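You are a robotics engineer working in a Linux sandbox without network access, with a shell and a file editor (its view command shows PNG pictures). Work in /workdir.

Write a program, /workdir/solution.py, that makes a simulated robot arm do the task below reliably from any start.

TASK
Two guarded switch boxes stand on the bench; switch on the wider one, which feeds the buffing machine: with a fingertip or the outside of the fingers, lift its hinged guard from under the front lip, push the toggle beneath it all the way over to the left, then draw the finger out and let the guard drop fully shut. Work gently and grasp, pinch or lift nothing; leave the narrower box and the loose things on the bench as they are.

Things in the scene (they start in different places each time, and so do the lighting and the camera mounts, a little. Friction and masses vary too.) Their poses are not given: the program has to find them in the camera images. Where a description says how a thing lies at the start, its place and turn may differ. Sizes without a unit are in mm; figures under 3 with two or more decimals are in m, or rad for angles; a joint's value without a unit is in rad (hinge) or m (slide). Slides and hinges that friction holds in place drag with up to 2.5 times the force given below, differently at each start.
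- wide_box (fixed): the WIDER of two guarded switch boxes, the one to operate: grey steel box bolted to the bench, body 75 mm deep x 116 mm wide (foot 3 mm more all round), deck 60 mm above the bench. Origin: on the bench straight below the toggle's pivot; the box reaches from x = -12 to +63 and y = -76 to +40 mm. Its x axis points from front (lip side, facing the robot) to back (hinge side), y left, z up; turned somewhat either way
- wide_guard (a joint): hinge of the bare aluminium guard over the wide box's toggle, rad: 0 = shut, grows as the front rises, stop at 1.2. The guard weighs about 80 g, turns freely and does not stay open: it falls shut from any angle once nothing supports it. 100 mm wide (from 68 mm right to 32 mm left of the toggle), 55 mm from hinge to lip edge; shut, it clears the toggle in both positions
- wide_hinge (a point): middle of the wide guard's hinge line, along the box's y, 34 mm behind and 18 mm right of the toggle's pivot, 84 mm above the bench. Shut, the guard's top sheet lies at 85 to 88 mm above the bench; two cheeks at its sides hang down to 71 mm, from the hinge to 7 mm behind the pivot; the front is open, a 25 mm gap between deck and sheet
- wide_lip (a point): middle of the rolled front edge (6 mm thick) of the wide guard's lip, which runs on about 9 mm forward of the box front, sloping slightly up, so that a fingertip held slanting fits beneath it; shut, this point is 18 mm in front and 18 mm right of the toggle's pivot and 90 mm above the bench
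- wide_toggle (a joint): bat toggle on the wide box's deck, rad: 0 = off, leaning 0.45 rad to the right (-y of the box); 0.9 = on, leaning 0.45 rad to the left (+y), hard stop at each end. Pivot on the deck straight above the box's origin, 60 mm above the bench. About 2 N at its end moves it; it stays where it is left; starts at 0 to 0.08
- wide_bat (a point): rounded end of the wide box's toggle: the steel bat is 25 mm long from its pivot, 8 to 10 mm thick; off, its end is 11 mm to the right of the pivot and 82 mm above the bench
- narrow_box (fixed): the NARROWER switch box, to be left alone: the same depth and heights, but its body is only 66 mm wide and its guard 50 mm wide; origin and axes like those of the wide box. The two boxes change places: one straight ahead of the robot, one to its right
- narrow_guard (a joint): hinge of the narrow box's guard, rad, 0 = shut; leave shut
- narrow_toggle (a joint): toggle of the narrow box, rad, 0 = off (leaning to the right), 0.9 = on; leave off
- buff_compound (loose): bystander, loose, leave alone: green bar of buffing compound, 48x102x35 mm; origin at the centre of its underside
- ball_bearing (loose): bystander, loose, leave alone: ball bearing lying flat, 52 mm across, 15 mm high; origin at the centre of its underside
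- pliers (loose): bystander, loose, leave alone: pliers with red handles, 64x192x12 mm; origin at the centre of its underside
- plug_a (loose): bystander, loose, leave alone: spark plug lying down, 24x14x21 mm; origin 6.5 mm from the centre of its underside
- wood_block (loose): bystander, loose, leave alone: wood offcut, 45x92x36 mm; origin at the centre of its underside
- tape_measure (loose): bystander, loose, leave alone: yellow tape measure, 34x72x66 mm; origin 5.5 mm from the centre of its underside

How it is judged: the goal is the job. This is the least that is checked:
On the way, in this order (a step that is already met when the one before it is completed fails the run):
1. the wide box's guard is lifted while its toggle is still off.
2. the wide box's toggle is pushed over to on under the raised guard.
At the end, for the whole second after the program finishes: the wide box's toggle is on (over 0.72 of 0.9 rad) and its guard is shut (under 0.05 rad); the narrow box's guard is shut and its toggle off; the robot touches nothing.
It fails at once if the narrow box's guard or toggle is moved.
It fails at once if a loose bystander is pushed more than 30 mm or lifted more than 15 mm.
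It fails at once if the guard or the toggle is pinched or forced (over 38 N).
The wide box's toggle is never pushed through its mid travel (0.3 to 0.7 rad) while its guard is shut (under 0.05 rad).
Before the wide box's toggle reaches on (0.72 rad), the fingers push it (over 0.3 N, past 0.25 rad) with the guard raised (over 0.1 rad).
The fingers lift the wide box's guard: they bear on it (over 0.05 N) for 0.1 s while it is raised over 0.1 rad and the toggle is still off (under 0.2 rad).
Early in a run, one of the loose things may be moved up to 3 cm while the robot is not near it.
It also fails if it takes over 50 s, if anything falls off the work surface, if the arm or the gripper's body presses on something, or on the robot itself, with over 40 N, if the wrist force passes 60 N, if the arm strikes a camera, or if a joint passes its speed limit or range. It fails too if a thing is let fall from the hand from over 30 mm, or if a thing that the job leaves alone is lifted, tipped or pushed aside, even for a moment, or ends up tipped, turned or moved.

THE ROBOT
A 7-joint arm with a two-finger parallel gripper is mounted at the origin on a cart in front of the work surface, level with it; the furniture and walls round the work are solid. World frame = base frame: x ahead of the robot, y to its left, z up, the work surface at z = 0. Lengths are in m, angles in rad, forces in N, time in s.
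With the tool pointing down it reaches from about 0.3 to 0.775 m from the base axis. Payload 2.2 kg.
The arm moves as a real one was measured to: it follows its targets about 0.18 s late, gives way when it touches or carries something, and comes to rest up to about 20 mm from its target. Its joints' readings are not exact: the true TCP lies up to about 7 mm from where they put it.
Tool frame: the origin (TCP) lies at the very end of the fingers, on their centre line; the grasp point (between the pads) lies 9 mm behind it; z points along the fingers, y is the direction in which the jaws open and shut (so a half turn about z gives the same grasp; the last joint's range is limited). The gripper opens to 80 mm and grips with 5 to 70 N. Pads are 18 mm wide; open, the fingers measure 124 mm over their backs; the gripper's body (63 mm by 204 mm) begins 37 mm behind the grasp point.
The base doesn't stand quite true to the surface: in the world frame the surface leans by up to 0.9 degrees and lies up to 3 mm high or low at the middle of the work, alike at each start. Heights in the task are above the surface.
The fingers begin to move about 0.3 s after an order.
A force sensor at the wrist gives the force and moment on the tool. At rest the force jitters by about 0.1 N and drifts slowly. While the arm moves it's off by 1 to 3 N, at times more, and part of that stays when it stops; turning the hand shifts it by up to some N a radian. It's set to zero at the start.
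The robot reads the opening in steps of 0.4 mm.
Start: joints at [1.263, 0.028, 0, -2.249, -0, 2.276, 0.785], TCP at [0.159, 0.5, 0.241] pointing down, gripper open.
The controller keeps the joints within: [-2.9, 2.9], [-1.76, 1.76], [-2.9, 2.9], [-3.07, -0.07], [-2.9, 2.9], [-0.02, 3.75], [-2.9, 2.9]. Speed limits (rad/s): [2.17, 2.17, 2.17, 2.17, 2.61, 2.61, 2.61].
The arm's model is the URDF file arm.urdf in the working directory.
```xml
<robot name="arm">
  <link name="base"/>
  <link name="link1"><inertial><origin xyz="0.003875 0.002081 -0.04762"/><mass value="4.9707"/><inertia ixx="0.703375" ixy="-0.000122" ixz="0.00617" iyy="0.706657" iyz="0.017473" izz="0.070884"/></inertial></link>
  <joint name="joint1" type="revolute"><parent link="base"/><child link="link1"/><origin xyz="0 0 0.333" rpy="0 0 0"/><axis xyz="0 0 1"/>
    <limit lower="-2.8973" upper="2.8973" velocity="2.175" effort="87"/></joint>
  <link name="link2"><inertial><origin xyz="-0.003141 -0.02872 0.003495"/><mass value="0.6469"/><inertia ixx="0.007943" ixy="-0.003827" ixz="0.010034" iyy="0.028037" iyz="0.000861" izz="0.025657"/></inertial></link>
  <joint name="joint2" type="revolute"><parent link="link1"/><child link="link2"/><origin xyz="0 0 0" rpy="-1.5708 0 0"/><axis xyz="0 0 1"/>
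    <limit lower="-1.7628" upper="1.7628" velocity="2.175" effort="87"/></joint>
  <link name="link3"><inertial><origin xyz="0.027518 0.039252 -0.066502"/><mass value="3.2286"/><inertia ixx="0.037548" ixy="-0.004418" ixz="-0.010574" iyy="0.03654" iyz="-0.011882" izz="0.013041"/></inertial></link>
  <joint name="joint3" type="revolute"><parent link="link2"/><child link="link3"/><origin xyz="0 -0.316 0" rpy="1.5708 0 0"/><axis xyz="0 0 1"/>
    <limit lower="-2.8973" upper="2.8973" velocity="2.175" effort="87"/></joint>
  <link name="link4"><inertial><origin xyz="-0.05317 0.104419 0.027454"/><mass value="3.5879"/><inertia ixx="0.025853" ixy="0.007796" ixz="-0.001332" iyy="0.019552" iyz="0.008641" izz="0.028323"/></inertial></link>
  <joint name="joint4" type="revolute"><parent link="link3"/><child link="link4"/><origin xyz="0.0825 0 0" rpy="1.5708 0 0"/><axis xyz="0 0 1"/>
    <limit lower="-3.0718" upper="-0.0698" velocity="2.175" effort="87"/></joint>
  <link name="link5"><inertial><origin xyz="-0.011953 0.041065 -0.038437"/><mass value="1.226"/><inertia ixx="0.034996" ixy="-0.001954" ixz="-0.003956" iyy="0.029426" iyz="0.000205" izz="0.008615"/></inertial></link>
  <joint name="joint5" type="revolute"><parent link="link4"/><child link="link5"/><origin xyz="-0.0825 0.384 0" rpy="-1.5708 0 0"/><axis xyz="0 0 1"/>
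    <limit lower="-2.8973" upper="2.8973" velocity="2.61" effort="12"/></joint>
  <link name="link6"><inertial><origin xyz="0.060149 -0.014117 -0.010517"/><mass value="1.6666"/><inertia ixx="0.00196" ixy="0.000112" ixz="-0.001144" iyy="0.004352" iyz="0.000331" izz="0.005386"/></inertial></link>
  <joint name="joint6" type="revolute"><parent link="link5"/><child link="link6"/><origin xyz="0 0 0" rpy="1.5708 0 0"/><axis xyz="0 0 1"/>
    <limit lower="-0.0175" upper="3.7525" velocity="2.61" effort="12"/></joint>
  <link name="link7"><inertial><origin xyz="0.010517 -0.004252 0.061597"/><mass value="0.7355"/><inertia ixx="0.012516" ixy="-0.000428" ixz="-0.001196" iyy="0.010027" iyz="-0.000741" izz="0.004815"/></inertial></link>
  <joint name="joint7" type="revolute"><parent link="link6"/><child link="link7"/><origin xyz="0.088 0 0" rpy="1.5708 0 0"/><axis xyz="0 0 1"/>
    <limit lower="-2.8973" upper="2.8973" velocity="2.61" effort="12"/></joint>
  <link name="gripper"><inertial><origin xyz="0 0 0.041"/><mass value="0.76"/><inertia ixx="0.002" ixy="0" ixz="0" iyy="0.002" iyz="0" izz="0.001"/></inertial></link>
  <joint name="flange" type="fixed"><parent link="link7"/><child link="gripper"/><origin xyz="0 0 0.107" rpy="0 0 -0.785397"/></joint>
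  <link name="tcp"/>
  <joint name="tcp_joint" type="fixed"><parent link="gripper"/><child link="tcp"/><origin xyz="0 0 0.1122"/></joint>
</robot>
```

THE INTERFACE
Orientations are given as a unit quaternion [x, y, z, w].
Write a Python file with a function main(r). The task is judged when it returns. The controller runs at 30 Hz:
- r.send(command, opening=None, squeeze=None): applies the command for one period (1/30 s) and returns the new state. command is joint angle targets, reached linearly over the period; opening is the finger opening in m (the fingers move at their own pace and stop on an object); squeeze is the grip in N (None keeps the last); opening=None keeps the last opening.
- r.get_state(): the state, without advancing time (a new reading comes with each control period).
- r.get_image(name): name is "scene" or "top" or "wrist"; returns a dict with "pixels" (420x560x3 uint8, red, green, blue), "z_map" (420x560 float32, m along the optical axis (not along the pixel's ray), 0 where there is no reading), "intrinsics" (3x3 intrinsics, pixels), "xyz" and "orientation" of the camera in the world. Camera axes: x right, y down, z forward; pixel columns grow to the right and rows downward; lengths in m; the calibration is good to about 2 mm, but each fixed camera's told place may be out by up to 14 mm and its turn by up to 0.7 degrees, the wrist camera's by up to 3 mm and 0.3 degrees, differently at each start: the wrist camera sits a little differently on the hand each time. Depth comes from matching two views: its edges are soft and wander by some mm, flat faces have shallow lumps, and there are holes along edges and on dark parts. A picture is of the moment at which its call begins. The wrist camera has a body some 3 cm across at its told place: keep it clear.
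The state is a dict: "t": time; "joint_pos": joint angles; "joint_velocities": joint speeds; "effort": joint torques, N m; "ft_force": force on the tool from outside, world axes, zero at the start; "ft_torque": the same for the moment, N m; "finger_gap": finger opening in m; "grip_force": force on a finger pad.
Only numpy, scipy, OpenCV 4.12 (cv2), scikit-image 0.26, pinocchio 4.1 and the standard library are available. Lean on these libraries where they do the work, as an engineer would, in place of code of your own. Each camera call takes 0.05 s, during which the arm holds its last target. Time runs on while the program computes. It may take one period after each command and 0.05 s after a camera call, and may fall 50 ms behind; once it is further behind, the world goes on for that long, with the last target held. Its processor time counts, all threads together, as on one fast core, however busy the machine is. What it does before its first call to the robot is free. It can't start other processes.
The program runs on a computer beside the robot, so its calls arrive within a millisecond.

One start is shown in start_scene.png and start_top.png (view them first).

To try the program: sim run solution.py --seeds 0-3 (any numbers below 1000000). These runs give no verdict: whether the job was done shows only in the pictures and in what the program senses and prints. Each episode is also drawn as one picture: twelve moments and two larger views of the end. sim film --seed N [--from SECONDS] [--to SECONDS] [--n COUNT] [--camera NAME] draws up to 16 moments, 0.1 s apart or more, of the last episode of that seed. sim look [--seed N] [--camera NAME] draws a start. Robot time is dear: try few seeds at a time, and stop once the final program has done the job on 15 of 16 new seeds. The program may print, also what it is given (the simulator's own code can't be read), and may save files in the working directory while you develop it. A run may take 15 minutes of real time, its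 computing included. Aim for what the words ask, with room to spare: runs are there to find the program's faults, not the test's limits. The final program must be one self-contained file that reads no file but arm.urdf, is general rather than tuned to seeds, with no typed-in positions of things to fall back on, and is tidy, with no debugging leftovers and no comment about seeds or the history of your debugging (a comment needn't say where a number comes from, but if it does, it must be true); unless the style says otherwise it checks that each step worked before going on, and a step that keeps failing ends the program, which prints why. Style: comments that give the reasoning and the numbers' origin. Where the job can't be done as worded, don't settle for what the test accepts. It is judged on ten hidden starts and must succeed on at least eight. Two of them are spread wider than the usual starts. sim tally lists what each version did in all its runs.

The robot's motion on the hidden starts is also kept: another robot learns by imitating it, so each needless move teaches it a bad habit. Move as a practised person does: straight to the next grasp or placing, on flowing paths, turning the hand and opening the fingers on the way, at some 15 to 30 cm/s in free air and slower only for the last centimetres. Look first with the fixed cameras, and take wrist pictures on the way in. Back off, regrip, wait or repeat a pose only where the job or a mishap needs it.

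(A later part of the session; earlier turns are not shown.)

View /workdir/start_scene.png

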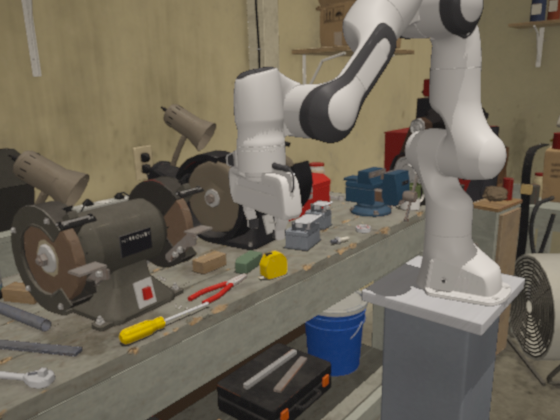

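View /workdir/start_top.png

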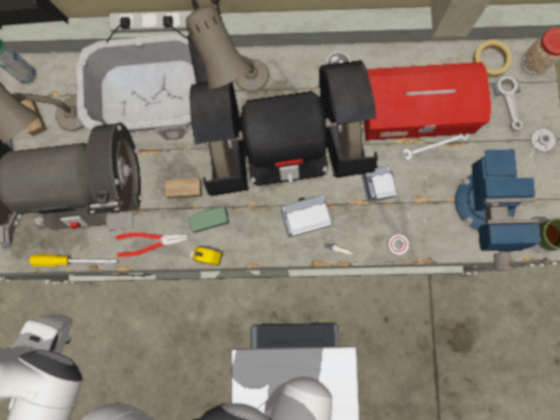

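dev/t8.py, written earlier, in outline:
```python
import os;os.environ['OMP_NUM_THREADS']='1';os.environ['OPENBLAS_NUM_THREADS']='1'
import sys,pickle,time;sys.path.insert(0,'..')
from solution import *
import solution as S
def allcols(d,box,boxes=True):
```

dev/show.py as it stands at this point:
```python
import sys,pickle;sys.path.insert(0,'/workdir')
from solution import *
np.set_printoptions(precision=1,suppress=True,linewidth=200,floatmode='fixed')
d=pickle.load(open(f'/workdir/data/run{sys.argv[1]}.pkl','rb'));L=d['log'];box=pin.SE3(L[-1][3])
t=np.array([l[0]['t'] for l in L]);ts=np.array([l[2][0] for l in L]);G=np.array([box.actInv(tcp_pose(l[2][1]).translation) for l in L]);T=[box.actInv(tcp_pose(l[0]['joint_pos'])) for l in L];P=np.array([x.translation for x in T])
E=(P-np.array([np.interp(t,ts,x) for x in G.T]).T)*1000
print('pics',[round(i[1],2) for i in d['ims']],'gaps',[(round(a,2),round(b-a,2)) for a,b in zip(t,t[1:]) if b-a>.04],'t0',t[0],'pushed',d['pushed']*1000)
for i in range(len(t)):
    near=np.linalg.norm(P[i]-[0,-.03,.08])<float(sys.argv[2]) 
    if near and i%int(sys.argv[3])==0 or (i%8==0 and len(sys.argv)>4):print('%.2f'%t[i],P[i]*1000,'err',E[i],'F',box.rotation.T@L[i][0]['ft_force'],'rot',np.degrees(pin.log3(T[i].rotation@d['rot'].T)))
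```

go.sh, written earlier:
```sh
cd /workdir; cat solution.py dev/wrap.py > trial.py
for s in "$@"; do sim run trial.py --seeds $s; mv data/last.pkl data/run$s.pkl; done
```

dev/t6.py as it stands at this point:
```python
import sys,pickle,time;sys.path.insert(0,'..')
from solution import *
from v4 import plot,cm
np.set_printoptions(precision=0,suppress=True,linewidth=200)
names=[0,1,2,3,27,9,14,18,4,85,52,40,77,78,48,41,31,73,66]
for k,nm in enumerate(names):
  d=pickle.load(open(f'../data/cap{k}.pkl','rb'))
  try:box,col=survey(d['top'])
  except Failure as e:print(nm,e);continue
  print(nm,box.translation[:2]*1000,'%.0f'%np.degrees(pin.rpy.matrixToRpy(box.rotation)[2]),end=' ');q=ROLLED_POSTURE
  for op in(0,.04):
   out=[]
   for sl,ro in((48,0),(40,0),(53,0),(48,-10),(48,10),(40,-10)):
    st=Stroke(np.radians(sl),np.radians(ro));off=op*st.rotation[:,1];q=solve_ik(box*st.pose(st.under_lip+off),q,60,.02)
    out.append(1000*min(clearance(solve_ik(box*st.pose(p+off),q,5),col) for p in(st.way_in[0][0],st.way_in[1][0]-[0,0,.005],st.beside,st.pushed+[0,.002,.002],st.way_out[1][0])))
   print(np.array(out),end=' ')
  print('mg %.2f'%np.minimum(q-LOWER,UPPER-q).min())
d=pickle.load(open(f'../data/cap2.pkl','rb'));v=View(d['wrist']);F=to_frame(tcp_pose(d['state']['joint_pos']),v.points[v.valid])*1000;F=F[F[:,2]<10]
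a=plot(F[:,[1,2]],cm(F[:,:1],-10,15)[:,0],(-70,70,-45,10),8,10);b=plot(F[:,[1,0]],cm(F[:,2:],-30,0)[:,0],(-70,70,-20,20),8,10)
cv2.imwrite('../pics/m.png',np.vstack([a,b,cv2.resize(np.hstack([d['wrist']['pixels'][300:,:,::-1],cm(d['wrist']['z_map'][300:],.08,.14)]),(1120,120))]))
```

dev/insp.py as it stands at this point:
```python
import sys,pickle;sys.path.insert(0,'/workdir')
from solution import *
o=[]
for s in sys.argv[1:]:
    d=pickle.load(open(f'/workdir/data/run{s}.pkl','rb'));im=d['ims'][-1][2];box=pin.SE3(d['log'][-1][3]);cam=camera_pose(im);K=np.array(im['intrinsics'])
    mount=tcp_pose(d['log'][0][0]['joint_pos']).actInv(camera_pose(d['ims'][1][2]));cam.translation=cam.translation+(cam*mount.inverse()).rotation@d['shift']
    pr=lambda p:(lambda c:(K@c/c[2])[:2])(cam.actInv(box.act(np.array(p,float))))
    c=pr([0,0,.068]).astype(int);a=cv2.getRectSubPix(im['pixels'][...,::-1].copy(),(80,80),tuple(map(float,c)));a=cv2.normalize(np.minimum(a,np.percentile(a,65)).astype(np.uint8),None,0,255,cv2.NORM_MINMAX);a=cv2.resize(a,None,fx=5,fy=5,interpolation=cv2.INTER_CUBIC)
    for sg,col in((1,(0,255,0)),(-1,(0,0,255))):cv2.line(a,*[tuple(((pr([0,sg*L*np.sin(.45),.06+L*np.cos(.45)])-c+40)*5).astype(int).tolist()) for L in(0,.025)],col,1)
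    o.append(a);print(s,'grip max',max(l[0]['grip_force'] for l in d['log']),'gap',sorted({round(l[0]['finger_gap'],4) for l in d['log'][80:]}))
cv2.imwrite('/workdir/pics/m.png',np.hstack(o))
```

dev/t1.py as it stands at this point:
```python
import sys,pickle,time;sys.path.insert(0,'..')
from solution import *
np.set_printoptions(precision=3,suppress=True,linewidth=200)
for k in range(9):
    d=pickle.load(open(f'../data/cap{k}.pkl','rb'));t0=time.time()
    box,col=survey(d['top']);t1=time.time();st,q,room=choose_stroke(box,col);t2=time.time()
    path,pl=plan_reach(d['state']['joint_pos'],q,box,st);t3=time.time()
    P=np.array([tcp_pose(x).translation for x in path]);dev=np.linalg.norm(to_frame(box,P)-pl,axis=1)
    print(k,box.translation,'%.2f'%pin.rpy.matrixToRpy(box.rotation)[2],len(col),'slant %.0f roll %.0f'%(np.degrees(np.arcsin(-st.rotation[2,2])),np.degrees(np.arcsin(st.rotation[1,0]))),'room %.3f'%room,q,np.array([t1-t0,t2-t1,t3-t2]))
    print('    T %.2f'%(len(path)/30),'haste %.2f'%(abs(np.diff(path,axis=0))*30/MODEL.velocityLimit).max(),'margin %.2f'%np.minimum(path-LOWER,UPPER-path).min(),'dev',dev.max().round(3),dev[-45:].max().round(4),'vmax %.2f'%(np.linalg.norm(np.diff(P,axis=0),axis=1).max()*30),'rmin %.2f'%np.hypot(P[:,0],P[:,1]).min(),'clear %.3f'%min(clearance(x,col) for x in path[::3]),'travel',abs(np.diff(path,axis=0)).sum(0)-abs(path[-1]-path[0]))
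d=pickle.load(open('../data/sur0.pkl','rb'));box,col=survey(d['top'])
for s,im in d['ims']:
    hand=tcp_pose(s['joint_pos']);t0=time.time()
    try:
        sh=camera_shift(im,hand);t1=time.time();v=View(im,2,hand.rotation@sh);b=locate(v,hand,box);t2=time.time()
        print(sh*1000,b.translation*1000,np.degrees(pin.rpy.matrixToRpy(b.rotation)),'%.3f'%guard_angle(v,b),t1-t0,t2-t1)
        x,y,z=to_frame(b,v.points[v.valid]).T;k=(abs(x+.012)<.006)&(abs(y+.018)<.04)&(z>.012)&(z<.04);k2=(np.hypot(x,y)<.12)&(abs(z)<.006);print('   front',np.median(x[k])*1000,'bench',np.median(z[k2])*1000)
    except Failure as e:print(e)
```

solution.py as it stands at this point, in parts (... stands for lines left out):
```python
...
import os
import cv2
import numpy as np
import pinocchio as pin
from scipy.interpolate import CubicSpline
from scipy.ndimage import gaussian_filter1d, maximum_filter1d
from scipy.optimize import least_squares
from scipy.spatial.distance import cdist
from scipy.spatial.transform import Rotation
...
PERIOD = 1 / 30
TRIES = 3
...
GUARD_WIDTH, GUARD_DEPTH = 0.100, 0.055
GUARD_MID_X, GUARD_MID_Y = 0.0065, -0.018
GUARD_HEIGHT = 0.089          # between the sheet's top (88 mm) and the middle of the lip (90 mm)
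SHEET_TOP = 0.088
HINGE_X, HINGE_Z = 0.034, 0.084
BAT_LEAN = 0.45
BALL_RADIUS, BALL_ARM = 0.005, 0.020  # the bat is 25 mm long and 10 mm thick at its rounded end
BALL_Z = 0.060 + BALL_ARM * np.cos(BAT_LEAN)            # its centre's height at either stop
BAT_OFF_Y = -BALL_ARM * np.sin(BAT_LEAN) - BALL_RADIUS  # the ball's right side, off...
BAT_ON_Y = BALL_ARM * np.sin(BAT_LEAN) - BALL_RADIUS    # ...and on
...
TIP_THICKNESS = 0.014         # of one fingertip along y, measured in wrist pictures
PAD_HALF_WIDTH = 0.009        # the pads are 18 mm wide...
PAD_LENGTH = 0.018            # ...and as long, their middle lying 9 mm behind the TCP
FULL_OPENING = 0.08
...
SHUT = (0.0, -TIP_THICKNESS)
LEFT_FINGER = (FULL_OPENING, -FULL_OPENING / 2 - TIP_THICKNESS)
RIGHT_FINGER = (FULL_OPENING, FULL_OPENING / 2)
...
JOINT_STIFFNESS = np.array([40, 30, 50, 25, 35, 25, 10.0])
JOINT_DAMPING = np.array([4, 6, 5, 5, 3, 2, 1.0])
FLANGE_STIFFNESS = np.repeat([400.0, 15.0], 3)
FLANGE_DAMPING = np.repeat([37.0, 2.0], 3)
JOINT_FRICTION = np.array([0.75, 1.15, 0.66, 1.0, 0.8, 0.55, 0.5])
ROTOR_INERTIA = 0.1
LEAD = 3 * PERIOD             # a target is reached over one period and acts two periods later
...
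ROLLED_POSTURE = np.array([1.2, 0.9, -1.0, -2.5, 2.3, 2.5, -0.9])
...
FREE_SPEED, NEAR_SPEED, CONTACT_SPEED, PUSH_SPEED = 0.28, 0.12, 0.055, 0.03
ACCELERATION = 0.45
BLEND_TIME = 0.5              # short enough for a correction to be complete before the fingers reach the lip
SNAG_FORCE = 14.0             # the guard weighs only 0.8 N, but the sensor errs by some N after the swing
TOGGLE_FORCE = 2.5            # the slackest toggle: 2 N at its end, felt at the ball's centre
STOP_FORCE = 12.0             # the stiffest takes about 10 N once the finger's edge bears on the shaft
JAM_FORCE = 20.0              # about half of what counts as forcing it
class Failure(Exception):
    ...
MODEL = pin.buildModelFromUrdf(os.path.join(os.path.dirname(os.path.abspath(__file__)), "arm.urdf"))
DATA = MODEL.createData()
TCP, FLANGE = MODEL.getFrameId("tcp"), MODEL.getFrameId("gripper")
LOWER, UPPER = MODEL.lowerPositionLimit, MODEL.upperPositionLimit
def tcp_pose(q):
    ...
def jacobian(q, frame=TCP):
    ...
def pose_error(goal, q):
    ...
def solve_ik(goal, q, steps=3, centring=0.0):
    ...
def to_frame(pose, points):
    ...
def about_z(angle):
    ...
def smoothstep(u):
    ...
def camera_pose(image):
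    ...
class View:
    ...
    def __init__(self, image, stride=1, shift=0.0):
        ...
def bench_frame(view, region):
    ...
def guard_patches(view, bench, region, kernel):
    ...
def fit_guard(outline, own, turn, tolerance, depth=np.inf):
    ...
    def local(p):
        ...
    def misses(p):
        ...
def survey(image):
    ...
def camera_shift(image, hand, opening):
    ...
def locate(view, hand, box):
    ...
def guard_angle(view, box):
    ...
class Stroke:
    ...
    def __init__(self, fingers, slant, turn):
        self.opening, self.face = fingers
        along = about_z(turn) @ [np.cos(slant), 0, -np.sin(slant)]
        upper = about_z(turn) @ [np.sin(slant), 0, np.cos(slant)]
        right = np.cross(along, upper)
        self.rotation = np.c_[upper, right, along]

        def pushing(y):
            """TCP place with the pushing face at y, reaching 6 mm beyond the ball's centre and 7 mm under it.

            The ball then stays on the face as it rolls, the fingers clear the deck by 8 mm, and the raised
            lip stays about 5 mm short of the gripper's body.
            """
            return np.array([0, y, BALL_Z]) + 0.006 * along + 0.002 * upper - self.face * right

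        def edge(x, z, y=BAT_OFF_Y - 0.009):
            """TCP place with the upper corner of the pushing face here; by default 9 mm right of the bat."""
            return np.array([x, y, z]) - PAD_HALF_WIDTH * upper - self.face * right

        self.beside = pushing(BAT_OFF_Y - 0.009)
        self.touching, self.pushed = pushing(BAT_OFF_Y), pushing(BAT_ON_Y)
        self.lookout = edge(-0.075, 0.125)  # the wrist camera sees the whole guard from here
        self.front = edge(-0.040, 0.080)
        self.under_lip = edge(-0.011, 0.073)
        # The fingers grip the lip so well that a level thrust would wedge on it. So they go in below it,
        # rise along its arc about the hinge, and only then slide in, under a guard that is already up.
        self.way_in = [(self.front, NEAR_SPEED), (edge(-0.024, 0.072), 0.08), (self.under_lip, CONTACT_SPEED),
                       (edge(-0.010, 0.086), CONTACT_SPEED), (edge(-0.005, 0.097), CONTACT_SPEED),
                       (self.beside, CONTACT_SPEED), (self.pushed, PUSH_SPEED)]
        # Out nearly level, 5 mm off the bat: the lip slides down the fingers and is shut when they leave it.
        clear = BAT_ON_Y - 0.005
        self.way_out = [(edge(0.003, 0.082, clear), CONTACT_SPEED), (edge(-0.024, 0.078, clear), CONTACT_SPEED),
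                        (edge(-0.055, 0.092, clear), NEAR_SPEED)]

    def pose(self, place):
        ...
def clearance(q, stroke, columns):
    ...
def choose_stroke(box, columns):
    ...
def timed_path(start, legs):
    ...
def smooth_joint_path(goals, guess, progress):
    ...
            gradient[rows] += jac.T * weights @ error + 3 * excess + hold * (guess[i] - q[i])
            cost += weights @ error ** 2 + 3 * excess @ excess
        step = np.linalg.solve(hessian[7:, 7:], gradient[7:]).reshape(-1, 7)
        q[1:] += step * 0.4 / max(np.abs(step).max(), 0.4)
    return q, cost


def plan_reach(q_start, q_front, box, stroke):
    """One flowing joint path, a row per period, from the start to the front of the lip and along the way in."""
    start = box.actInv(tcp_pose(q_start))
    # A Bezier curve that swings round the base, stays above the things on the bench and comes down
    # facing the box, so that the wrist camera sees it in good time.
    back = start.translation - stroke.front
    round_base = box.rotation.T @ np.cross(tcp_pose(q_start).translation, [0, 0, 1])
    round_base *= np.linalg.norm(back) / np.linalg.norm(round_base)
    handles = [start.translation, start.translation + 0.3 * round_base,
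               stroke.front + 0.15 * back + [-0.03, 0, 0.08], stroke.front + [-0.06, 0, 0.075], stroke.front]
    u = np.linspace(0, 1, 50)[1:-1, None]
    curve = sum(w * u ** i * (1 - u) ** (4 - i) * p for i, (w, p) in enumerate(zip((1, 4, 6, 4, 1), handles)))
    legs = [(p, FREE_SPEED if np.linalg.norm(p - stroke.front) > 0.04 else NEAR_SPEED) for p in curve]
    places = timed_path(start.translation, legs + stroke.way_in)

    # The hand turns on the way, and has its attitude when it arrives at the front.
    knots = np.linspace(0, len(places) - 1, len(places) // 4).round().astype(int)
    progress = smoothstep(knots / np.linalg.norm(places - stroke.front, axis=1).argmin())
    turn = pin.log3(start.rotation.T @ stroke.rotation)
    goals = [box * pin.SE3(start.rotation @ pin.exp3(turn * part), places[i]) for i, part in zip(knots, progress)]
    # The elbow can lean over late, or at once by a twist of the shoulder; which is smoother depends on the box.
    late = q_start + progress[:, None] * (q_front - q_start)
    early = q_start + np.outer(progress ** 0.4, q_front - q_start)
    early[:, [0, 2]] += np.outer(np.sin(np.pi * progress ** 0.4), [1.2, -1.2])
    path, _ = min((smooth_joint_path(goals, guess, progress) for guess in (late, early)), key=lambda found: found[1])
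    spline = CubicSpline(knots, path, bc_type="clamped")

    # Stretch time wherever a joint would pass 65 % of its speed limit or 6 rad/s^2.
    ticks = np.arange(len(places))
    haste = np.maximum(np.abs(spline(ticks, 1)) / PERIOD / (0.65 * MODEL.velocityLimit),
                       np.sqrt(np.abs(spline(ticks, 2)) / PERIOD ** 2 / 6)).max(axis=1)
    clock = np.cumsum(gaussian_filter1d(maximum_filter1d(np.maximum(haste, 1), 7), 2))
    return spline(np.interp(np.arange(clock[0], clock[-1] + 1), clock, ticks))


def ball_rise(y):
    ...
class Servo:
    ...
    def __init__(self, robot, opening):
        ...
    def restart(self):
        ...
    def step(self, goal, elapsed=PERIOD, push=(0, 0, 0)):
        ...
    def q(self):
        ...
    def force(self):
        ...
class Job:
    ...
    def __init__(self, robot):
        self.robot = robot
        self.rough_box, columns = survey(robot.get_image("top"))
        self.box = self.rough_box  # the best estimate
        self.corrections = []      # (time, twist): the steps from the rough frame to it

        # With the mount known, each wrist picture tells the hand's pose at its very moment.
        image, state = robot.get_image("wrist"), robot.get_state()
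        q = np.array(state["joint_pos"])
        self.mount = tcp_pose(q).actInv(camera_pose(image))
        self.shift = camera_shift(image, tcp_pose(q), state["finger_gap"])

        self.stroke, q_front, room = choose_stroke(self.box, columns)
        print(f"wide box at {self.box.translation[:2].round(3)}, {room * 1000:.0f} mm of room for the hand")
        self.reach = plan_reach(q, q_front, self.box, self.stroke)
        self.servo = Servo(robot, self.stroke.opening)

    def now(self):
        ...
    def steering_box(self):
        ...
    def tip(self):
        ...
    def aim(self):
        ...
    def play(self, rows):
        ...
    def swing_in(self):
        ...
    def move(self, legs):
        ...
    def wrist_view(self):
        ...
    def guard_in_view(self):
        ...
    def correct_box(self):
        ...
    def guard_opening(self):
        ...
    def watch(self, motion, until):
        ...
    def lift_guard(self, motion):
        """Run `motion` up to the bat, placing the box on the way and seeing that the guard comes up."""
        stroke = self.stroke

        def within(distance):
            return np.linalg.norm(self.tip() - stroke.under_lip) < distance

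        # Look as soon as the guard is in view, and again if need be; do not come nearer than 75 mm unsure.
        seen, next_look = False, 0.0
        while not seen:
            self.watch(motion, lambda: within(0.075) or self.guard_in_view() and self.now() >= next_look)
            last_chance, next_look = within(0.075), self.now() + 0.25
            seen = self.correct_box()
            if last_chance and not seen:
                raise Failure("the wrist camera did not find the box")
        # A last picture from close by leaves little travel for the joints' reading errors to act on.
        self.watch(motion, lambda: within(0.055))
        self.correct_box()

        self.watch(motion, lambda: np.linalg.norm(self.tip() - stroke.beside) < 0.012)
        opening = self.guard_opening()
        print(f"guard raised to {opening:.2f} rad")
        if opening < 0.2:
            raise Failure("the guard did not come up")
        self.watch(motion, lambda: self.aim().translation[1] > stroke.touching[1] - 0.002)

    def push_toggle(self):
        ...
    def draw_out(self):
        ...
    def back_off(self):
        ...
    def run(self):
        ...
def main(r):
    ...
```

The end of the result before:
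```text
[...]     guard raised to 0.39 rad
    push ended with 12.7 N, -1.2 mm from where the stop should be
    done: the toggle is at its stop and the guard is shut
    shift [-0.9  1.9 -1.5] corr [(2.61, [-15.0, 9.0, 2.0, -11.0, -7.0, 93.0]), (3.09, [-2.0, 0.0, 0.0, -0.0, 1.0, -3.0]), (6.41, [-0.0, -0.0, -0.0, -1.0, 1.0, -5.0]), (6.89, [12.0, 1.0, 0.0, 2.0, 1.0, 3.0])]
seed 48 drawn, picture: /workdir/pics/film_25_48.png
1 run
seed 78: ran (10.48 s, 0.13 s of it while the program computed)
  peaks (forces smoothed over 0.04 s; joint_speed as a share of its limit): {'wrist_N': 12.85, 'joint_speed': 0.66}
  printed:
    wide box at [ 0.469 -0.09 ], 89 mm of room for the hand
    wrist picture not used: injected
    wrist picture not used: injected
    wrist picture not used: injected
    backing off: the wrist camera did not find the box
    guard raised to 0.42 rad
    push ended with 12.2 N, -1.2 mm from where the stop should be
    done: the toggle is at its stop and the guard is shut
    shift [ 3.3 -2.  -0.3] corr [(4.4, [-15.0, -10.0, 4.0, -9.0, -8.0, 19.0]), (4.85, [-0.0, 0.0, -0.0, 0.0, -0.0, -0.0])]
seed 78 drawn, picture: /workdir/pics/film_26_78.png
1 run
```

```bash
cd /workdir/dev; cat > t10.py <<'E'
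from t8 import *
import re
src=open('../solution.py').read()
d=pickle.load(open('../data/cap2.pkl','rb'));q0=d['state']['joint_pos'];mount=tcp_pose(q0).actInv(camera_pose(d['wrist']))
for h in ("stroke.front + 0.15 * back + [-0.03, 0, 0.08], stroke.front + [-0.06, 0, 0.075]","stroke.front + 0.05 * back + [-0.04, 0, 0.09], stroke.front + [-0.06, 0, 0.08]","stroke.front + 0.08 * back + [-0.05, 0, 0.11], stroke.front + [-0.07, 0, 0.10]"):
  ns={'__file__':'/workdir/solution.py'};exec(src.replace("stroke.front + 0.15 * back + [-0.03, 0, 0.08], stroke.front + [-0.06, 0, 0.075]",h),ns);print(h)
  for f,x,y,a in((RIGHT_FINGER,.5,-.28,.45),(SHUT,.5,-.25,.4),(SHUT,.43,.05,0.),(SHUT,.44,-.1,-.4),(LEFT_FINGER,.58,-.24,-.2)):
    box=pin.SE3(about_z(a),np.array([x,y,0]));st=Stroke(f,np.radians(48),0.);q=solve_ik(box*st.pose(st.front),ROLLED_POSTURE,60,.02);path=ns['plan_reach'](q0,q,box,st)
    T=[tcp_pose(x) for x in path];P=np.array([box.actInv(t.translation) for t in T]);du=np.linalg.norm(P-st.under_lip,axis=1);mid=box.act(np.array([.0065,-.018,.089]));C=np.array([(t*mount).actInv(mid) for t in T]);ia=np.linalg.norm(P-st.front,axis=1).argmin()
    print('  ',f,['%d: %.2f %.2f'%(D*1000,C[i,0]/C[i,2],C[i,1]/C[i,2]) for D in(.16,.13,.11,.095,.075) for i in[np.argmax(du<D)]],'len %.2f'%(np.linalg.norm(np.diff(P[:ia+1],axis=0),axis=1).sum()/np.linalg.norm(P[ia]-P[0])),'mg %.2f'%np.minimum(path-LOWER,UPPER-path).min(),'amax %.1f'%(np.linalg.norm(np.diff(P,2,axis=0),axis=1).max()*900))
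E
python3 t10.py; python3 show.py 48 .07 3 | head -40
```

```text
stroke.front + 0.15 * back + [-0.03, 0, 0.08], stroke.front + [-0.06, 0, 0.075]
   (0.08, 0.04) ['160: 0.96 0.15', '130: 0.79 0.05', '110: 0.67 -0.02', '95: 0.57 -0.07', '75: 0.46 -0.12'] len 1.07 mg 0.19 amax 0.7
   (0.0, -0.014) ['160: 0.65 0.05', '130: 0.48 -0.02', '110: 0.35 -0.07', '95: 0.27 -0.10', '75: 0.12 -0.15'] len 1.07 mg 0.20 amax 0.7
   (0.0, -0.014) ['160: 0.58 -0.04', '130: 0.41 -0.14', '110: 0.24 -0.19', '95: 0.18 -0.20', '75: 0.08 -0.20'] len 1.09 mg 0.14 amax 0.7
   (0.0, -0.014) ['160: 0.47 -0.24', '130: 0.31 -0.26', '110: 0.21 -0.25', '95: 0.15 -0.24', '75: 0.07 -0.22'] len 1.08 mg 0.14 amax 0.6
   (0.08, -0.054) ['160: 0.33 -0.31', '130: 0.14 -0.29', '110: 0.02 -0.27', '95: -0.05 -0.25', '75: -0.17 -0.23'] len 1.05 mg 0.21 amax 0.7
stroke.front + 0.05 * back + [-0.04, 0, 0.09], stroke.front + [-0.06, 0, 0.08]
   (0.08, 0.04) ['160: 0.92 0.16', '130: 0.72 0.04', '110: 0.60 -0.03', '95: 0.50 -0.08', '75: 0.41 -0.13'] len 1.08 mg 0.19 amax 0.7
   (0.0, -0.014) ['160: 0.62 0.08', '130: 0.45 -0.01', '110: 0.33 -0.06', '95: 0.21 -0.10', '75: 0.07 -0.15'] len 1.08 mg 0.20 amax 0.7
   (0.0, -0.014) ['160: 0.54 -0.05', '130: 0.35 -0.14', '110: 0.23 -0.18', '95: 0.13 -0.19', '75: 0.05 -0.19'] len 1.10 mg 0.14 amax 0.7
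   (0.0, -0.014) ['160: 0.46 -0.21', '130: 0.29 -0.23', '110: 0.19 -0.23', '95: 0.11 -0.22', '75: 0.04 -0.20'] len 1.08 mg 0.14 amax 0.7
   (0.08, -0.054) ['160: 0.27 -0.28', '130: 0.13 -0.27', '110: -0.00 -0.25', '95: -0.11 -0.23', '75: -0.21 -0.20'] len 1.06 mg 0.21 amax 0.6
stroke.front + 0.08 * back + [-0.05, 0, 0.11], stroke.front + [-0.07, 0, 0.10]
   (0.08, 0.04) ['160: 0.78 0.09', '130: 0.63 -0.00', '110: 0.50 -0.07', '95: 0.42 -0.11', '75: 0.37 -0.14'] len 1.09 mg 0.19 amax 0.8
   (0.0, -0.014) ['160: 0.50 0.01', '130: 0.34 -0.06', '110: 0.23 -0.10', '95: 0.14 -0.13', '75: 0.05 -0.16'] len 1.09 mg 0.20 amax 0.7
   (0.0, -0.014) ['160: 0.47 -0.04', '130: 0.29 -0.14', '110: 0.15 -0.19', '95: 0.08 -0.20', '75: 0.03 -0.18'] len 1.11 mg 0.12 amax 0.8
   (0.0, -0.014) ['160: 0.39 -0.20', '130: 0.24 -0.23', '110: 0.13 -0.22', '95: 0.09 -0.21', '75: 0.03 -0.19'] len 1.09 mg 0.12 amax 0.7
   (0.08, -0.054) ['160: 0.20 -0.27', '130: 0.03 -0.25', '110: -0.05 -0.24', '95: -0.13 -0.22', '75: -0.22 -0.19'] len 1.07 mg 0.20 amax 0.7
pics [0.05, 0.1, 2.61, 3.09, 6.41, 6.89, 8.31, 11.06] gaps [(np.float64(2.56), np.float64(0.08)), (np.float64(3.04), np.float64(0.08)), (np.float64(6.36), np.float64(0.08)), (np.float64(6.84), np.float64(0.08)), (np.float64(8.26), np.float64(0.08))] t0 0.2583 pushed [  5.5 -10.3  74.9]
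3.16 [-68.0 -36.6  88.9] err [-1.3 -1.2  0.9] F [ 0.1 -0.7 -1.2] rot [-0.3  0.3  0.5]
3.26 [-61.5 -37.4  80.8] err [-0.8 -0.6  1.6] F [-0.3 -0.2 -0.2] rot [-0.3 -0.1  0.4]
3.36 [-53.9 -37.2  73.9] err [ 0.4 -0.2  1.0] F [-0.1  0.3 -1.2] rot [-0.3 -0.3  0.3]
3.46 [-47.5 -37.2  69.0] err [ 0.3 -0.2  0.0] F [-0.2  0.2 -0.2] rot [-0.3 -0.1  0.3]
3.56 [-41.5 -37.6  66.7] err [ 0.3 -0.7 -0.1] F [-0.3 -0.2 -0.3] rot [-0.3 -0.1  0.3]
3.66 [-36.2 -37.8  66.5] err [ 0.2 -0.9  0.2] F [ 0.2  0.0 -0.2] rot [-0.3 -0.1  0.2]
3.76 [-31.3 -37.8  68.0] err [ 0.4 -0.9  0.4] F [ 0.0  0.5 -0.5] rot [-0.3 -0.2  0.2]
3.86 [-28.5 -37.5  71.4] err [ 0.9 -0.6  0.1] F [-0.4  0.2 -0.9] rot [-0.3 -0.4  0.1]
3.96 [-27.5 -38.1  76.2] err [ 1.1 -1.2 -0.1] F [-0.2 -0.3 -0.6] rot [-0.3 -0.2  0.1]
4.06 [-26.4 -38.2  81.9] err [ 1.0 -1.3  0.1] F [-0.3  0.0 -0.8] rot [-0.2 -0.2  0.1]
4.16 [-25.6 -38.2  86.5] err [-0.4 -1.3 -0.0] F [-2.1  0.6  0.0] rot [-0.3 -0.1  0.0]
4.26 [-25.2 -38.0  87.7] err [-2.9 -1.1 -0.5] F [-4.2 -0.8  0.6] rot [-0.2  0.0 -0.1]
4.36 [-25.5 -38.1  85.3] err [-6.7 -1.2 -1.3] F [-7.2 -0.2  1.5] rot [-0.2  0.4 -0.1]
4.46 [-25.7 -38.0  80.1] err [-10.9  -1.1  -2.7] F [-4.0 -0.2 -0.9] rot [-0.1  0.9 -0.2]
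4.56 [-21.7 -37.9  76.0] err [-11.0  -1.1  -3.0] F [-10.7   0.1   0.9] rot [-0.2  0.9 -0.2]
4.66 [-18.8 -37.8  72.8] err [-11.1  -1.6  -3.5] F [-10.8  -0.7   0.6] rot [-0.3  1.0 -0.3]
4.76 [-17.3 -37.4  71.1] err [-11.0  -3.2  -3.8] F [-11.2  -2.1   0.5] rot [-0.3  1.0 -0.4]
4.86 [-18.0 -37.8  71.2] err [ 0.5 -0.2 -0.9] F [-2.7 -0.3 -0.6] rot [-0.3  1.0 -0.5]
4.96 [-18.1 -37.6  72.2] err [ 2.8 -0.1  0.0] F [-0.6 -0.2 -0.5] rot [-0.2  0.8 -0.4]
5.06 [-19.5 -37.3  73.9] err [6.1 0.3 1.5] F [ 0.1 -0.4 -0.3] rot [-0.1  0.1 -0.1]
5.16 [-24.5 -37.1  74.6] err [6.6 0.5 2.0] F [ 0.5 -0.5  0.5] rot [-0.1 -0.2  0.1]
5.26 [-31.3 -37.1  74.6] err [5.3 0.5 1.7] F [-0.5 -0.5  0.3] rot [-0.0 -0.4  0.2]
5.36 [-37.9 -37.1  74.6] err [4.1 0.4 1.4] F [-0.5 -0.2 -0.4] rot [ 0.0 -0.4  0.2]
5.46 [-44.0 -37.1  74.7] err [3.6 0.4 1.3] F [-0.6 -0.7 -0.2] rot [ 0.0 -0.3  0.2]
5.56 [-49.8 -37.2  74.9] err [3.2 0.4 1.2] F [-0.8 -0.2 -0.3] rot [ 0.0 -0.3  0.2]
5.66 [-55.4 -37.3  75.9] err [2.9 0.3 0.5] F [-0.0  0.2 -0.6] rot [ 0.1 -0.4  0.2]
5.76 [-61.5 -37.8  80.5] err [ 2.4 -0.3 -0.4] F [-0.3 -0.2 -1.0] rot [ 0.0 -0.3  0.2]
5.86 [-68.3 -37.9  89.4] err [ 2.3 -0.5 -0.0] F [ 0.6 -0.5 -0.0] rot [-0.1 -0.3  0.2]
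6.96 [-67.3 -37.0  83.2] err [-0.5  0.1 -1.0] F [ 0.2  0.3 -0.7] rot [-0.4  0.3  0.1]
7.06 [-60.5 -36.8  75.0] err [-1.2  0.3 -1.2] F [-0.9  0.2 -0.4] rot [-0.4  0.4  0.1]
7.16 [-50.2 -36.8  70.8] err [-0.2  0.2 -0.4] F [-0.4 -0.3 -0.3] rot [-0.2  0.0  0.0]
7.26 [-39.4 -37.1  68.3] err [ 0.3 -0.2  0.4] F [ 0.7 -0.6  0.4] rot [-0.1 -0.1  0.0]
7.36 [-29.7 -36.8  66.8] err [ 0.6 -0.0  0.3] F [ 0.2 -1.3  0.1] rot [-0.1 -0.1  0.1]
7.46 [-21.9 -35.9  66.7] err [ 1.1  0.8 -0.1] F [ 0.5 -0.1 -0.4] rot [ 0.1 -0.1  0.2]
7.56 [-17.7 -36.2  67.8] err [ 1.1  0.5 -0.8] F [ 0.2 -0.4 -0.3] rot [ 0.0 -0.1  0.1]
7.66 [-16.7 -36.9  71.3] err [ 0.6 -0.2 -1.8] F [-0.3  0.0 -1.6] rot [-0.1 -0.0  0.0]
7.76 [-15.8 -36.9  76.8] err [ 0.7 -0.2 -1.6] F [-0.6  0.4 -1.1] rot [-0.1  0.1  0.0]
7.86 [-14.5 -36.7  82.3] err [ 0.5  0.0 -1.2] F [-0.0 -0.6 -0.5] rot [-0.0  0.1 -0.0]
7.96 [-13.0 -36.4  86.8] err [-0.4  0.3 -1.0] F [-0.4 -0.5  0.1] rot [-0.0  0.1 -0.0]
```

```bash
cd /workdir/dev; cat > t11.py <<'E'
from t8 import *
src=open('../solution.py').read()
d=pickle.load(open('../data/cap2.pkl','rb'));q0=d['state']['joint_pos'];mount=tcp_pose(q0).actInv(camera_pose(d['wrist']))
A={1:[(0,-.075,0,.058),(0,-.03,0,.058),(0,0,-.12,.058),(0,0,-.17,.058)],2:[(0,0,.03,.058),(0,0,.075,.058),(0,-.12,0,.058),(0,-.17,0,.058)],3:[(0,0,-.06,.05),(0,0,-.1,.058)]}
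B={5:[(0,.055,0,.058),(0,.075,0,.055),(0,.09,-.08,.03)],6:[(0,0,0,.055),(.088,.035,0,.05),(.088,-.01,0,.05)],7:[(0,0,.07,.05),(.05,.05,.085,.025)]}
def selfc(q):
    tcp_pose(q);f=lambda S:np.array([np.r_[DATA.oMi[j].act(np.array(s[:3],float)),s[3]] for j in S for s in S[j]]);a,b=f(A),f(B)
    return (cdist(a[:,:3],b[:,:3])-a[:,3:]-b[:,3]).min()
H0="stroke.front + 0.15 * back + [-0.03, 0, 0.08], stroke.front + [-0.06, 0, 0.075]"
for h in (H0,"stroke.front + 0.08 * back + [-0.05, 0, 0.11], stroke.front + [-0.07, 0, 0.10]","stroke.front + 0.08 * back + [-0.02, 0, 0.11], stroke.front + [-0.055, 0, 0.10]"):
  ns={'__file__':'/workdir/solution.py'};exec(src.replace(H0,h),ns);print(h)
  for f,x,y,a in((RIGHT_FINGER,.5,-.28,.45),(SHUT,.476,-.01,0.),(SHUT,.44,.05,0.),(SHUT,.44,-.05,-.3),(SHUT,.44,-.05,.3),(SHUT,.41,0,0),(SHUT,.41,-.08,-.3),(SHUT,.41,.1,.3),(SHUT,.43,-.2,-.4),(SHUT,.44,-.3,0)):
    box=pin.SE3(about_z(a),np.array([x,y,0]));st=Stroke(f,np.radians(48),0.);q=solve_ik(box*st.pose(st.front),ROLLED_POSTURE,60,.02);path=ns['plan_reach'](q0,q,box,st)
    T=[tcp_pose(x) for x in path];P=np.array([box.actInv(t.translation) for t in T]);du=np.linalg.norm(P-st.under_lip,axis=1);mid=box.act(np.array([.0065,-.018,.089]));C=np.array([(t*mount).actInv(mid) for t in T]);ia=np.linalg.norm(P-st.front,axis=1).argmin();sc=np.array([selfc(x) for x in path])
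    qo=solve_ik(box*st.pose(st.way_out[-1][0]),path[-1],8);ql=solve_ik(box*st.pose(st.lookout),path[-1],8);mg=lambda q:np.minimum(q-LOWER,UPPER-q).min()
    print('  ',(x,y,a),['%d: %.2f %.2f'%(D*1000,C[i,0]/C[i,2],C[i,1]/C[i,2]) for D in(.13,.09) for i in[np.argmax(du<D)]],'len %.2f'%(np.linalg.norm(np.diff(P[:ia+1],axis=0),axis=1).sum()/np.linalg.norm(P[ia]-P[0])),'mg %.2f front %.2f out %.2f look %.2f'%(mg(path),mg(q),mg(qo),mg(ql)),'self %.0f at d=%.0f, out %.0f'%(sc.min()*1000,du[sc.argmin()]*1000,selfc(qo)*1000))
E
python3 t11.py
```

```text
stroke.front + 0.15 * back + [-0.03, 0, 0.08], stroke.front + [-0.06, 0, 0.075]
   (0.5, -0.28, 0.45) ['130: 0.79 0.05', '90: 0.54 -0.09'] len 1.07 mg 0.19 front 0.77 out 0.68 look 0.70 self 151 at d=307, out 247
   (0.476, -0.01, 0.0) ['130: 0.36 -0.20', '90: 0.13 -0.21'] len 1.08 mg 0.17 front 0.31 out 0.28 look 0.24 self 60 at d=101, out 73
   (0.44, 0.05, 0.0) ['130: 0.38 -0.16', '90: 0.14 -0.20'] len 1.09 mg 0.15 front 0.22 out 0.22 look 0.12 self 31 at d=82, out 43
   (0.44, -0.05, -0.3) ['130: 0.32 -0.24', '90: 0.13 -0.23'] len 1.08 mg 0.15 front 0.23 out 0.24 look 0.13 self 24 at d=101, out 45
   (0.44, -0.05, 0.3) ['130: 0.46 -0.05', '90: 0.19 -0.15'] len 1.08 mg 0.15 front 0.36 out 0.30 look 0.29 self 99 at d=110, out 87
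   (0.41, 0, 0) ['130: 0.41 -0.13', '90: 0.16 -0.19'] len 1.09 mg 0.11 front 0.18 out 0.14 look 0.05 self 17 at d=72, out 17
   (0.41, -0.08, -0.3) ['130: 0.37 -0.21', '90: 0.13 -0.22'] len 1.09 mg 0.11 front 0.18 out 0.16 look 0.05 self 6 at d=98, out 22
   (0.41, 0.1, 0.3) ['130: 0.46 -0.01', '90: 0.16 -0.17'] len 1.10 mg 0.13 front 0.23 out 0.18 look 0.10 self 33 at d=63, out 28
   (0.43, -0.2, -0.4) ['130: 0.33 -0.26', '90: 0.14 -0.23'] len 1.08 mg 0.12 front 0.31 out 0.29 look 0.24 self 42 at d=162, out 71
   (0.44, -0.3, 0) ['130: 0.43 -0.15', '90: 0.20 -0.18'] len 1.07 mg 0.16 front 0.65 out 0.57 look 0.55 self 119 at d=446, out 206
stroke.front + 0.08 * back + [-0.05, 0, 0.11], stroke.front + [-0.07, 0, 0.10]
   (0.5, -0.28, 0.45) ['130: 0.63 -0.00', '90: 0.40 -0.12'] len 1.09 mg 0.19 front 0.77 out 0.68 look 0.70 self 151 at d=303, out 247
   (0.476, -0.01, 0.0) ['130: 0.26 -0.19', '90: 0.07 -0.19'] len 1.10 mg 0.15 front 0.31 out 0.28 look 0.24 self 64 at d=143, out 73
   (0.44, 0.05, 0.0) ['130: 0.31 -0.14', '90: 0.07 -0.20'] len 1.10 mg 0.12 front 0.22 out 0.22 look 0.12 self 33 at d=82, out 43
   (0.44, -0.05, -0.3) ['130: 0.25 -0.21', '90: 0.07 -0.20'] len 1.10 mg 0.12 front 0.23 out 0.24 look 0.13 self 24 at d=99, out 45
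   (0.44, -0.05, 0.3) ['130: 0.32 -0.08', '90: 0.08 -0.17'] len 1.10 mg 0.13 front 0.36 out 0.30 look 0.29 self 102 at d=117, out 87
   (0.41, 0, 0) ['130: 0.31 -0.11', '90: 0.07 -0.19'] len 1.11 mg 0.10 front 0.18 out 0.14 look 0.05 self 20 at d=62, out 17
   (0.41, -0.08, -0.3) ['130: 0.26 -0.19', '90: 0.08 -0.20'] len 1.11 mg 0.08 front 0.18 out 0.16 look 0.05 self 11 at d=88, out 22
   (0.41, 0.1, 0.3) ['130: 0.37 -0.02', '90: 0.07 -0.18'] len 1.12 mg 0.10 front 0.23 out 0.18 look 0.10 self 35 at d=62, out 28
   (0.43, -0.2, -0.4) ['130: 0.24 -0.24', '90: 0.08 -0.20'] len 1.10 mg 0.10 front 0.31 out 0.29 look 0.24 self 52 at d=139, out 71
   (0.44, -0.3, 0) ['130: 0.29 -0.15', '90: 0.10 -0.17'] len 1.09 mg 0.16 front 0.65 out 0.57 look 0.55 self 121 at d=456, out 206
stroke.front + 0.08 * back + [-0.02, 0, 0.11], stroke.front + [-0.055, 0, 0.10]
   (0.5, -0.28, 0.45) ['130: 0.63 0.06', '90: 0.43 -0.06'] len 1.09 mg 0.20 front 0.77 out 0.68 look 0.70 self 152 at d=321, out 247
   (0.476, -0.01, 0.0) ['130: 0.29 -0.13', '90: 0.08 -0.15'] len 1.10 mg 0.17 front 0.31 out 0.28 look 0.24 self 70 at d=90, out 73
   (0.44, 0.05, 0.0) ['130: 0.31 -0.09', '90: 0.09 -0.15'] len 1.11 mg 0.14 front 0.22 out 0.22 look 0.12 self 37 at d=73, out 43
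   (0.44, -0.05, -0.3) ['130: 0.26 -0.15', '90: 0.09 -0.16'] len 1.10 mg 0.14 front 0.23 out 0.24 look 0.13 self 30 at d=90, out 45
   (0.44, -0.05, 0.3) ['130: 0.37 0.00', '90: 0.10 -0.11'] len 1.10 mg 0.15 front 0.36 out 0.30 look 0.29 self 112 at d=107, out 87
   (0.41, 0, 0) ['130: 0.31 -0.06', '90: 0.10 -0.14'] len 1.11 mg 0.12 front 0.18 out 0.14 look 0.05 self 22 at d=57, out 17
   (0.41, -0.08, -0.3) ['130: 0.28 -0.13', '90: 0.09 -0.16'] len 1.11 mg 0.10 front 0.18 out 0.16 look 0.05 self 15 at d=77, out 22
   (0.41, 0.1, 0.3) ['130: 0.33 0.02', '90: 0.10 -0.12'] len 1.12 mg 0.12 front 0.23 out 0.18 look 0.10 self 37 at d=56, out 28
   (0.43, -0.2, -0.4) ['130: 0.27 -0.18', '90: 0.09 -0.16'] len 1.10 mg 0.12 front 0.31 out 0.29 look 0.24 self 57 at d=136, out 71
   (0.44, -0.3, 0) ['130: 0.35 -0.08', '90: 0.11 -0.13'] len 1.09 mg 0.17 front 0.65 out 0.57 look 0.55 self 125 at d=457, out 206
```

```bash
cd /workdir; python3 - <<'E'
s=open('solution.py').read()
def rep(a,b):
    global s
    assert s.count(a)==1,a
    s=s.replace(a,b)
rep("stroke.front + 0.15 * back + [-0.03, 0, 0.08], stroke.front + [-0.06, 0, 0.075]","stroke.front + 0.08 * back + [-0.02, 0, 0.11], stroke.front + [-0.055, 0, 0.10]")
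rep("edge(-0.075, 0.125)","edge(-0.060, 0.145)")
s=s.replace("within(0.075)","within(0.09)");rep("nearer than 75 mm","nearer than 90 mm")
open('solution.py','w').write(s)
E
cat > dev/sum.py <<'E'
import sys,pickle;sys.path.insert(0,'/workdir')
from solution import *
np.set_printoptions(precision=1,suppress=True,linewidth=200,floatmode='fixed')
for s in sys.argv[1:]:
    d=pickle.load(open(f'/workdir/data/run{s}.pkl','rb'));L=d['log'];box=pin.SE3(L[-1][3]);t=np.array([l[0]['t'] for l in L])
    P=np.array([box.actInv(tcp_pose(l[0]['joint_pos']).translation) for l in L]);F=np.array([box.rotation.T@l[0]['ft_force'] for l in L]);v=np.linalg.norm(np.diff(P,axis=0),axis=1)/np.diff(t)
    print(s,'slant %.0f'%np.degrees(np.arcsin(-d['rot'][2,2])),'gap',L[-1][0]['finger_gap']);print('  v',(v[::5]*100).round().astype(int).tolist());print('  F',np.linalg.norm(F,axis=1)[:len(F)//5*5].reshape(-1,5).max(1).round().astype(int).tolist())
    i=F[:,1].argmin();print('  push y',(P[i-32:i+3:2,1]-d['pushed'][1])*1000,'\n  Fx',F[i-32:i+3:2,0],'\n  Fy',F[i-32:i+3:2,1],'\n  Fz',F[i-32:i+3:2,2])
E
bash dev/go.sh 85 52 31 66 2>&1 | grep -v drawn; python3 dev/sum.py 85 52 31 66
```

```text
seed 85: ran (9.74 s, 0.21 s of it while the program computed)
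  peaks (forces smoothed over 0.04 s; joint_speed as a share of its limit): {'wrist_N': 14.25, 'joint_speed': 0.52}
  printed:
    wide box at [ 0.587 -0.248], 13 mm of room for the hand
    guard raised to 0.39 rad
    push ended with 12.2 N, -1.7 mm from where the stop should be
    done: the toggle is at its stop and the guard is shut
    shift [ 3.1 -0.1 -1.5] corr [(3.66, [-3.0, 1.0, 6.0, -11.0, -5.0, 9.0]), (4.24, [-1.0, 0.0, -0.0, -0.0, -3.0, 1.0])]
1 run
seed 52: ran (9.71 s, 0.17 s of it while the program computed)
  peaks (forces smoothed over 0.04 s; joint_speed as a share of its limit): {'wrist_N': 13.2, 'joint_speed': 0.57}
  printed:
    wide box at [ 0.565 -0.206], 18 mm of room for the hand
    guard raised to 0.37 rad
    push ended with 12.3 N, -0.7 mm from where the stop should be
    done: the toggle is at its stop and the guard is shut
    shift [ 3.1  0.4 -1.9] corr [(3.39, [-9.0, 5.0, 6.0, -11.0, -8.0, -3.0]), (4.11, [-1.0, -1.0, -0.0, -1.0, 0.0, -3.0])]
1 run
seed 31: ran (9.79 s, 0.19 s of it while the program computed)
  peaks (forces smoothed over 0.04 s; joint_speed as a share of its limit): {'wrist_N': 14.64, 'joint_speed': 0.66}
  printed:
    wide box at [ 0.483 -0.179], 24 mm of room for the hand
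    guard raised to 0.41 rad
    push ended with 12.1 N, -1.5 mm from where the stop should be
    done: the toggle is at its stop and the guard is shut
    shift [-0.4 -2.   0.2] corr [(3.58, [-14.0, -9.0, 5.0, -13.0, -5.0, 37.0]), (4.26, [0.0, -0.0, -0.0, 2.0, 0.0, 0.0])]
1 run
seed 66: ran (8.92 s, 0.15 s of it while the program computed)
  peaks (forces smoothed over 0.04 s; joint_speed as a share of its limit): {'wrist_N': 13.5, 'joint_speed': 0.66}
  printed:
    wide box at [0.472 0.127], 24 mm of room for the hand
    guard raised to 0.42 rad
    push ended with 12.1 N, -1.0 mm from where the stop should be
    done: the toggle is at its stop and the guard is shut
    shift [ 1.2  2.6 -0.9] corr [(2.63, [10.0, 6.0, 2.0, -11.0, -7.0, -18.0]), (3.28, [-0.0, -0.0, 0.0, 2.0, 2.0, -2.0])]
1 run
85 slant 36 gap 0.000374
  v [0, 5, 12, 19, 27, 26, 30, 27, 28, 28, 28, 28, 28, 28, 28, 27, 29, 28, 28, 28, 25, 21, 12, 11, 9, 7, 6, 4, 5, 5, 4, 6, 2, 3, 2, 3, 3, 2, 0, 0, 1, 4, 7, 6, 5, 9, 10, 2]
  F [1, 1, 2, 2, 2, 2, 2, 2, 1, 2, 1, 2, 2, 2, 2, 3, 2, 2, 3, 2, 3, 3, 2, 2, 2, 2, 2, 1, 1, 2, 2, 2, 2, 6, 5, 6, 7, 10, 12, 15, 2, 2, 2, 1, 2, 2, 2]
  push y [-20.6 -18.0 -16.9 -15.4 -13.1 -11.3  -8.9  -7.4  -5.5  -3.7  -2.0  -2.1  -1.9  -1.8  -1.8  -1.6  -1.6  -3.0] 
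  Fx [0.7 0.4 0.8 1.5 0.2 2.8 0.4 2.3 2.3 2.0 3.6 3.2 3.3 4.6 4.0 4.9 5.3 0.8] 
  Fy [ -1.4  -1.9  -4.4  -3.8  -4.8  -4.5  -5.2  -5.5  -5.8  -6.1  -9.3  -8.9 -10.1 -11.2 -11.6 -13.5 -14.0  -1.2] 
  Fz [ 0.5  0.7  0.3 -1.6  2.1 -2.0  1.4 -1.3 -0.0 -0.4 -1.6 -1.4 -1.2 -2.5 -1.9 -2.5 -2.8  1.1]
52 slant 42 gap 0.080036
  v [0, 4, 11, 21, 23, 30, 28, 28, 28, 28, 29, 26, 28, 29, 27, 28, 29, 28, 28, 26, 22, 13, 12, 10, 7, 6, 4, 4, 5, 3, 6, 4, 3, 5, 2, 3, 4, 2, 1, 0, 1, 4, 7, 5, 6, 9, 10, 2]
  F [1, 1, 2, 1, 1, 1, 2, 1, 2, 2, 2, 2, 1, 2, 2, 2, 1, 2, 1, 2, 2, 1, 1, 1, 1, 1, 1, 1, 1, 1, 1, 1, 1, 8, 8, 9, 9, 9, 13, 13, 2, 2, 2, 1, 1, 2, 1]
  push y [-18.5 -15.6 -15.9 -15.0 -14.4 -13.3 -11.8 -10.1  -7.7  -5.9  -4.5  -3.1  -1.7  -0.5  -0.7  -0.7  -0.5  -1.3] 
  Fx [-0.5 -0.7  1.4  1.7 -0.2  1.3 -1.3  1.9 -0.4  1.4  0.6 -0.2  0.6  2.3  2.1  2.1  2.2  1.5] 
  Fy [ -0.8  -7.4  -4.3  -5.6  -6.5  -6.6  -8.3  -6.8  -8.2  -8.6  -8.4  -8.6  -8.7 -12.6 -11.3 -11.4 -13.0  -6.3] 
  Fz [-0.7  4.0 -4.3 -1.6 -1.2 -2.1  2.1 -2.7  0.5 -2.2 -0.9 -0.0 -1.5 -1.3 -1.9 -2.0 -2.2 -2.5]
31 slant 48 gap 0.000374
  v [0, 2, 4, 8, 10, 14, 17, 19, 27, 27, 30, 29, 28, 29, 28, 29, 28, 28, 30, 27, 25, 24, 12, 12, 10, 8, 5, 4, 6, 5, 3, 6, 3, 3, 1, 2, 4, 3, 0, 0, 2, 2, 7, 5, 5, 7, 11, 5]
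  F [0, 1, 1, 1, 1, 1, 1, 1, 2, 1, 1, 1, 1, 1, 2, 2, 2, 2, 2, 2, 3, 3, 3, 2, 2, 1, 1, 2, 2, 2, 2, 3, 2, 2, 7, 8, 7, 11, 13, 15, 16, 2, 1, 1, 1, 1, 2, 2]
  push y [-19.8 -17.8 -17.3 -16.1 -14.9 -13.0 -10.7  -8.2  -5.7  -3.6  -1.8  -1.7  -1.7  -1.6  -1.5  -1.4  -1.4  -2.6] 
  Fx [-0.7  0.3  1.2 -0.8 -0.4 -1.5 -2.1 -0.4 -0.8 -0.4  1.2  3.5  2.6  2.6  3.6  3.7  3.9 -0.2] 
  Fy [ -1.3  -6.1  -6.5  -5.5  -6.6  -5.7  -6.2  -6.2  -6.7  -7.0 -10.3 -11.0 -10.4 -11.6 -12.5 -13.5 -14.2  -1.5] 
  Fz [-0.5  1.9  1.4  0.1  1.9  0.6  1.9 -0.8  0.3 -1.8 -3.7 -4.1 -3.9 -4.0 -4.5 -4.8 -5.0  0.6]
66 slant 48 gap 0.000374
  v [0, 2, 3, 7, 10, 12, 15, 20, 22, 29, 30, 27, 28, 29, 27, 25, 19, 13, 10, 9, 7, 4, 5, 6, 3, 5, 5, 3, 3, 2, 4, 4, 2, 0, 0, 2, 3, 6, 5, 5, 7, 11, 6]
  F [1, 1, 1, 1, 1, 1, 1, 2, 2, 3, 3, 2, 1, 2, 3, 2, 2, 1, 2, 1, 1, 1, 1, 2, 2, 2, 2, 1, 5, 6, 6, 7, 9, 12, 14, 14, 1, 1, 1, 1, 1, 1, 1]
  push y [-17.8 -17.5 -16.4 -15.4 -13.4 -11.0  -8.3  -6.1  -4.4  -3.0  -1.2  -1.1  -1.1  -1.0  -1.0  -0.9  -0.9  -2.4] 
  Fx [ 0.0  0.6 -0.5  0.1 -0.4  0.6  1.0  1.2  1.7  0.6  1.8  3.0  3.0  2.8  3.1  3.0  2.8 -0.3] 
  Fy [ -4.0  -4.5  -6.0  -5.2  -5.8  -5.8  -6.5  -6.5  -6.1  -6.4  -8.9 -10.1 -10.5 -11.5 -11.9 -12.8 -13.4  -0.6] 
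  Fz [-0.8 -1.5  1.4  0.1  0.8  0.1 -0.6 -1.9 -1.5 -0.5 -2.1 -1.8 -2.3 -2.0 -2.3 -2.2 -2.2 -0.4]
```

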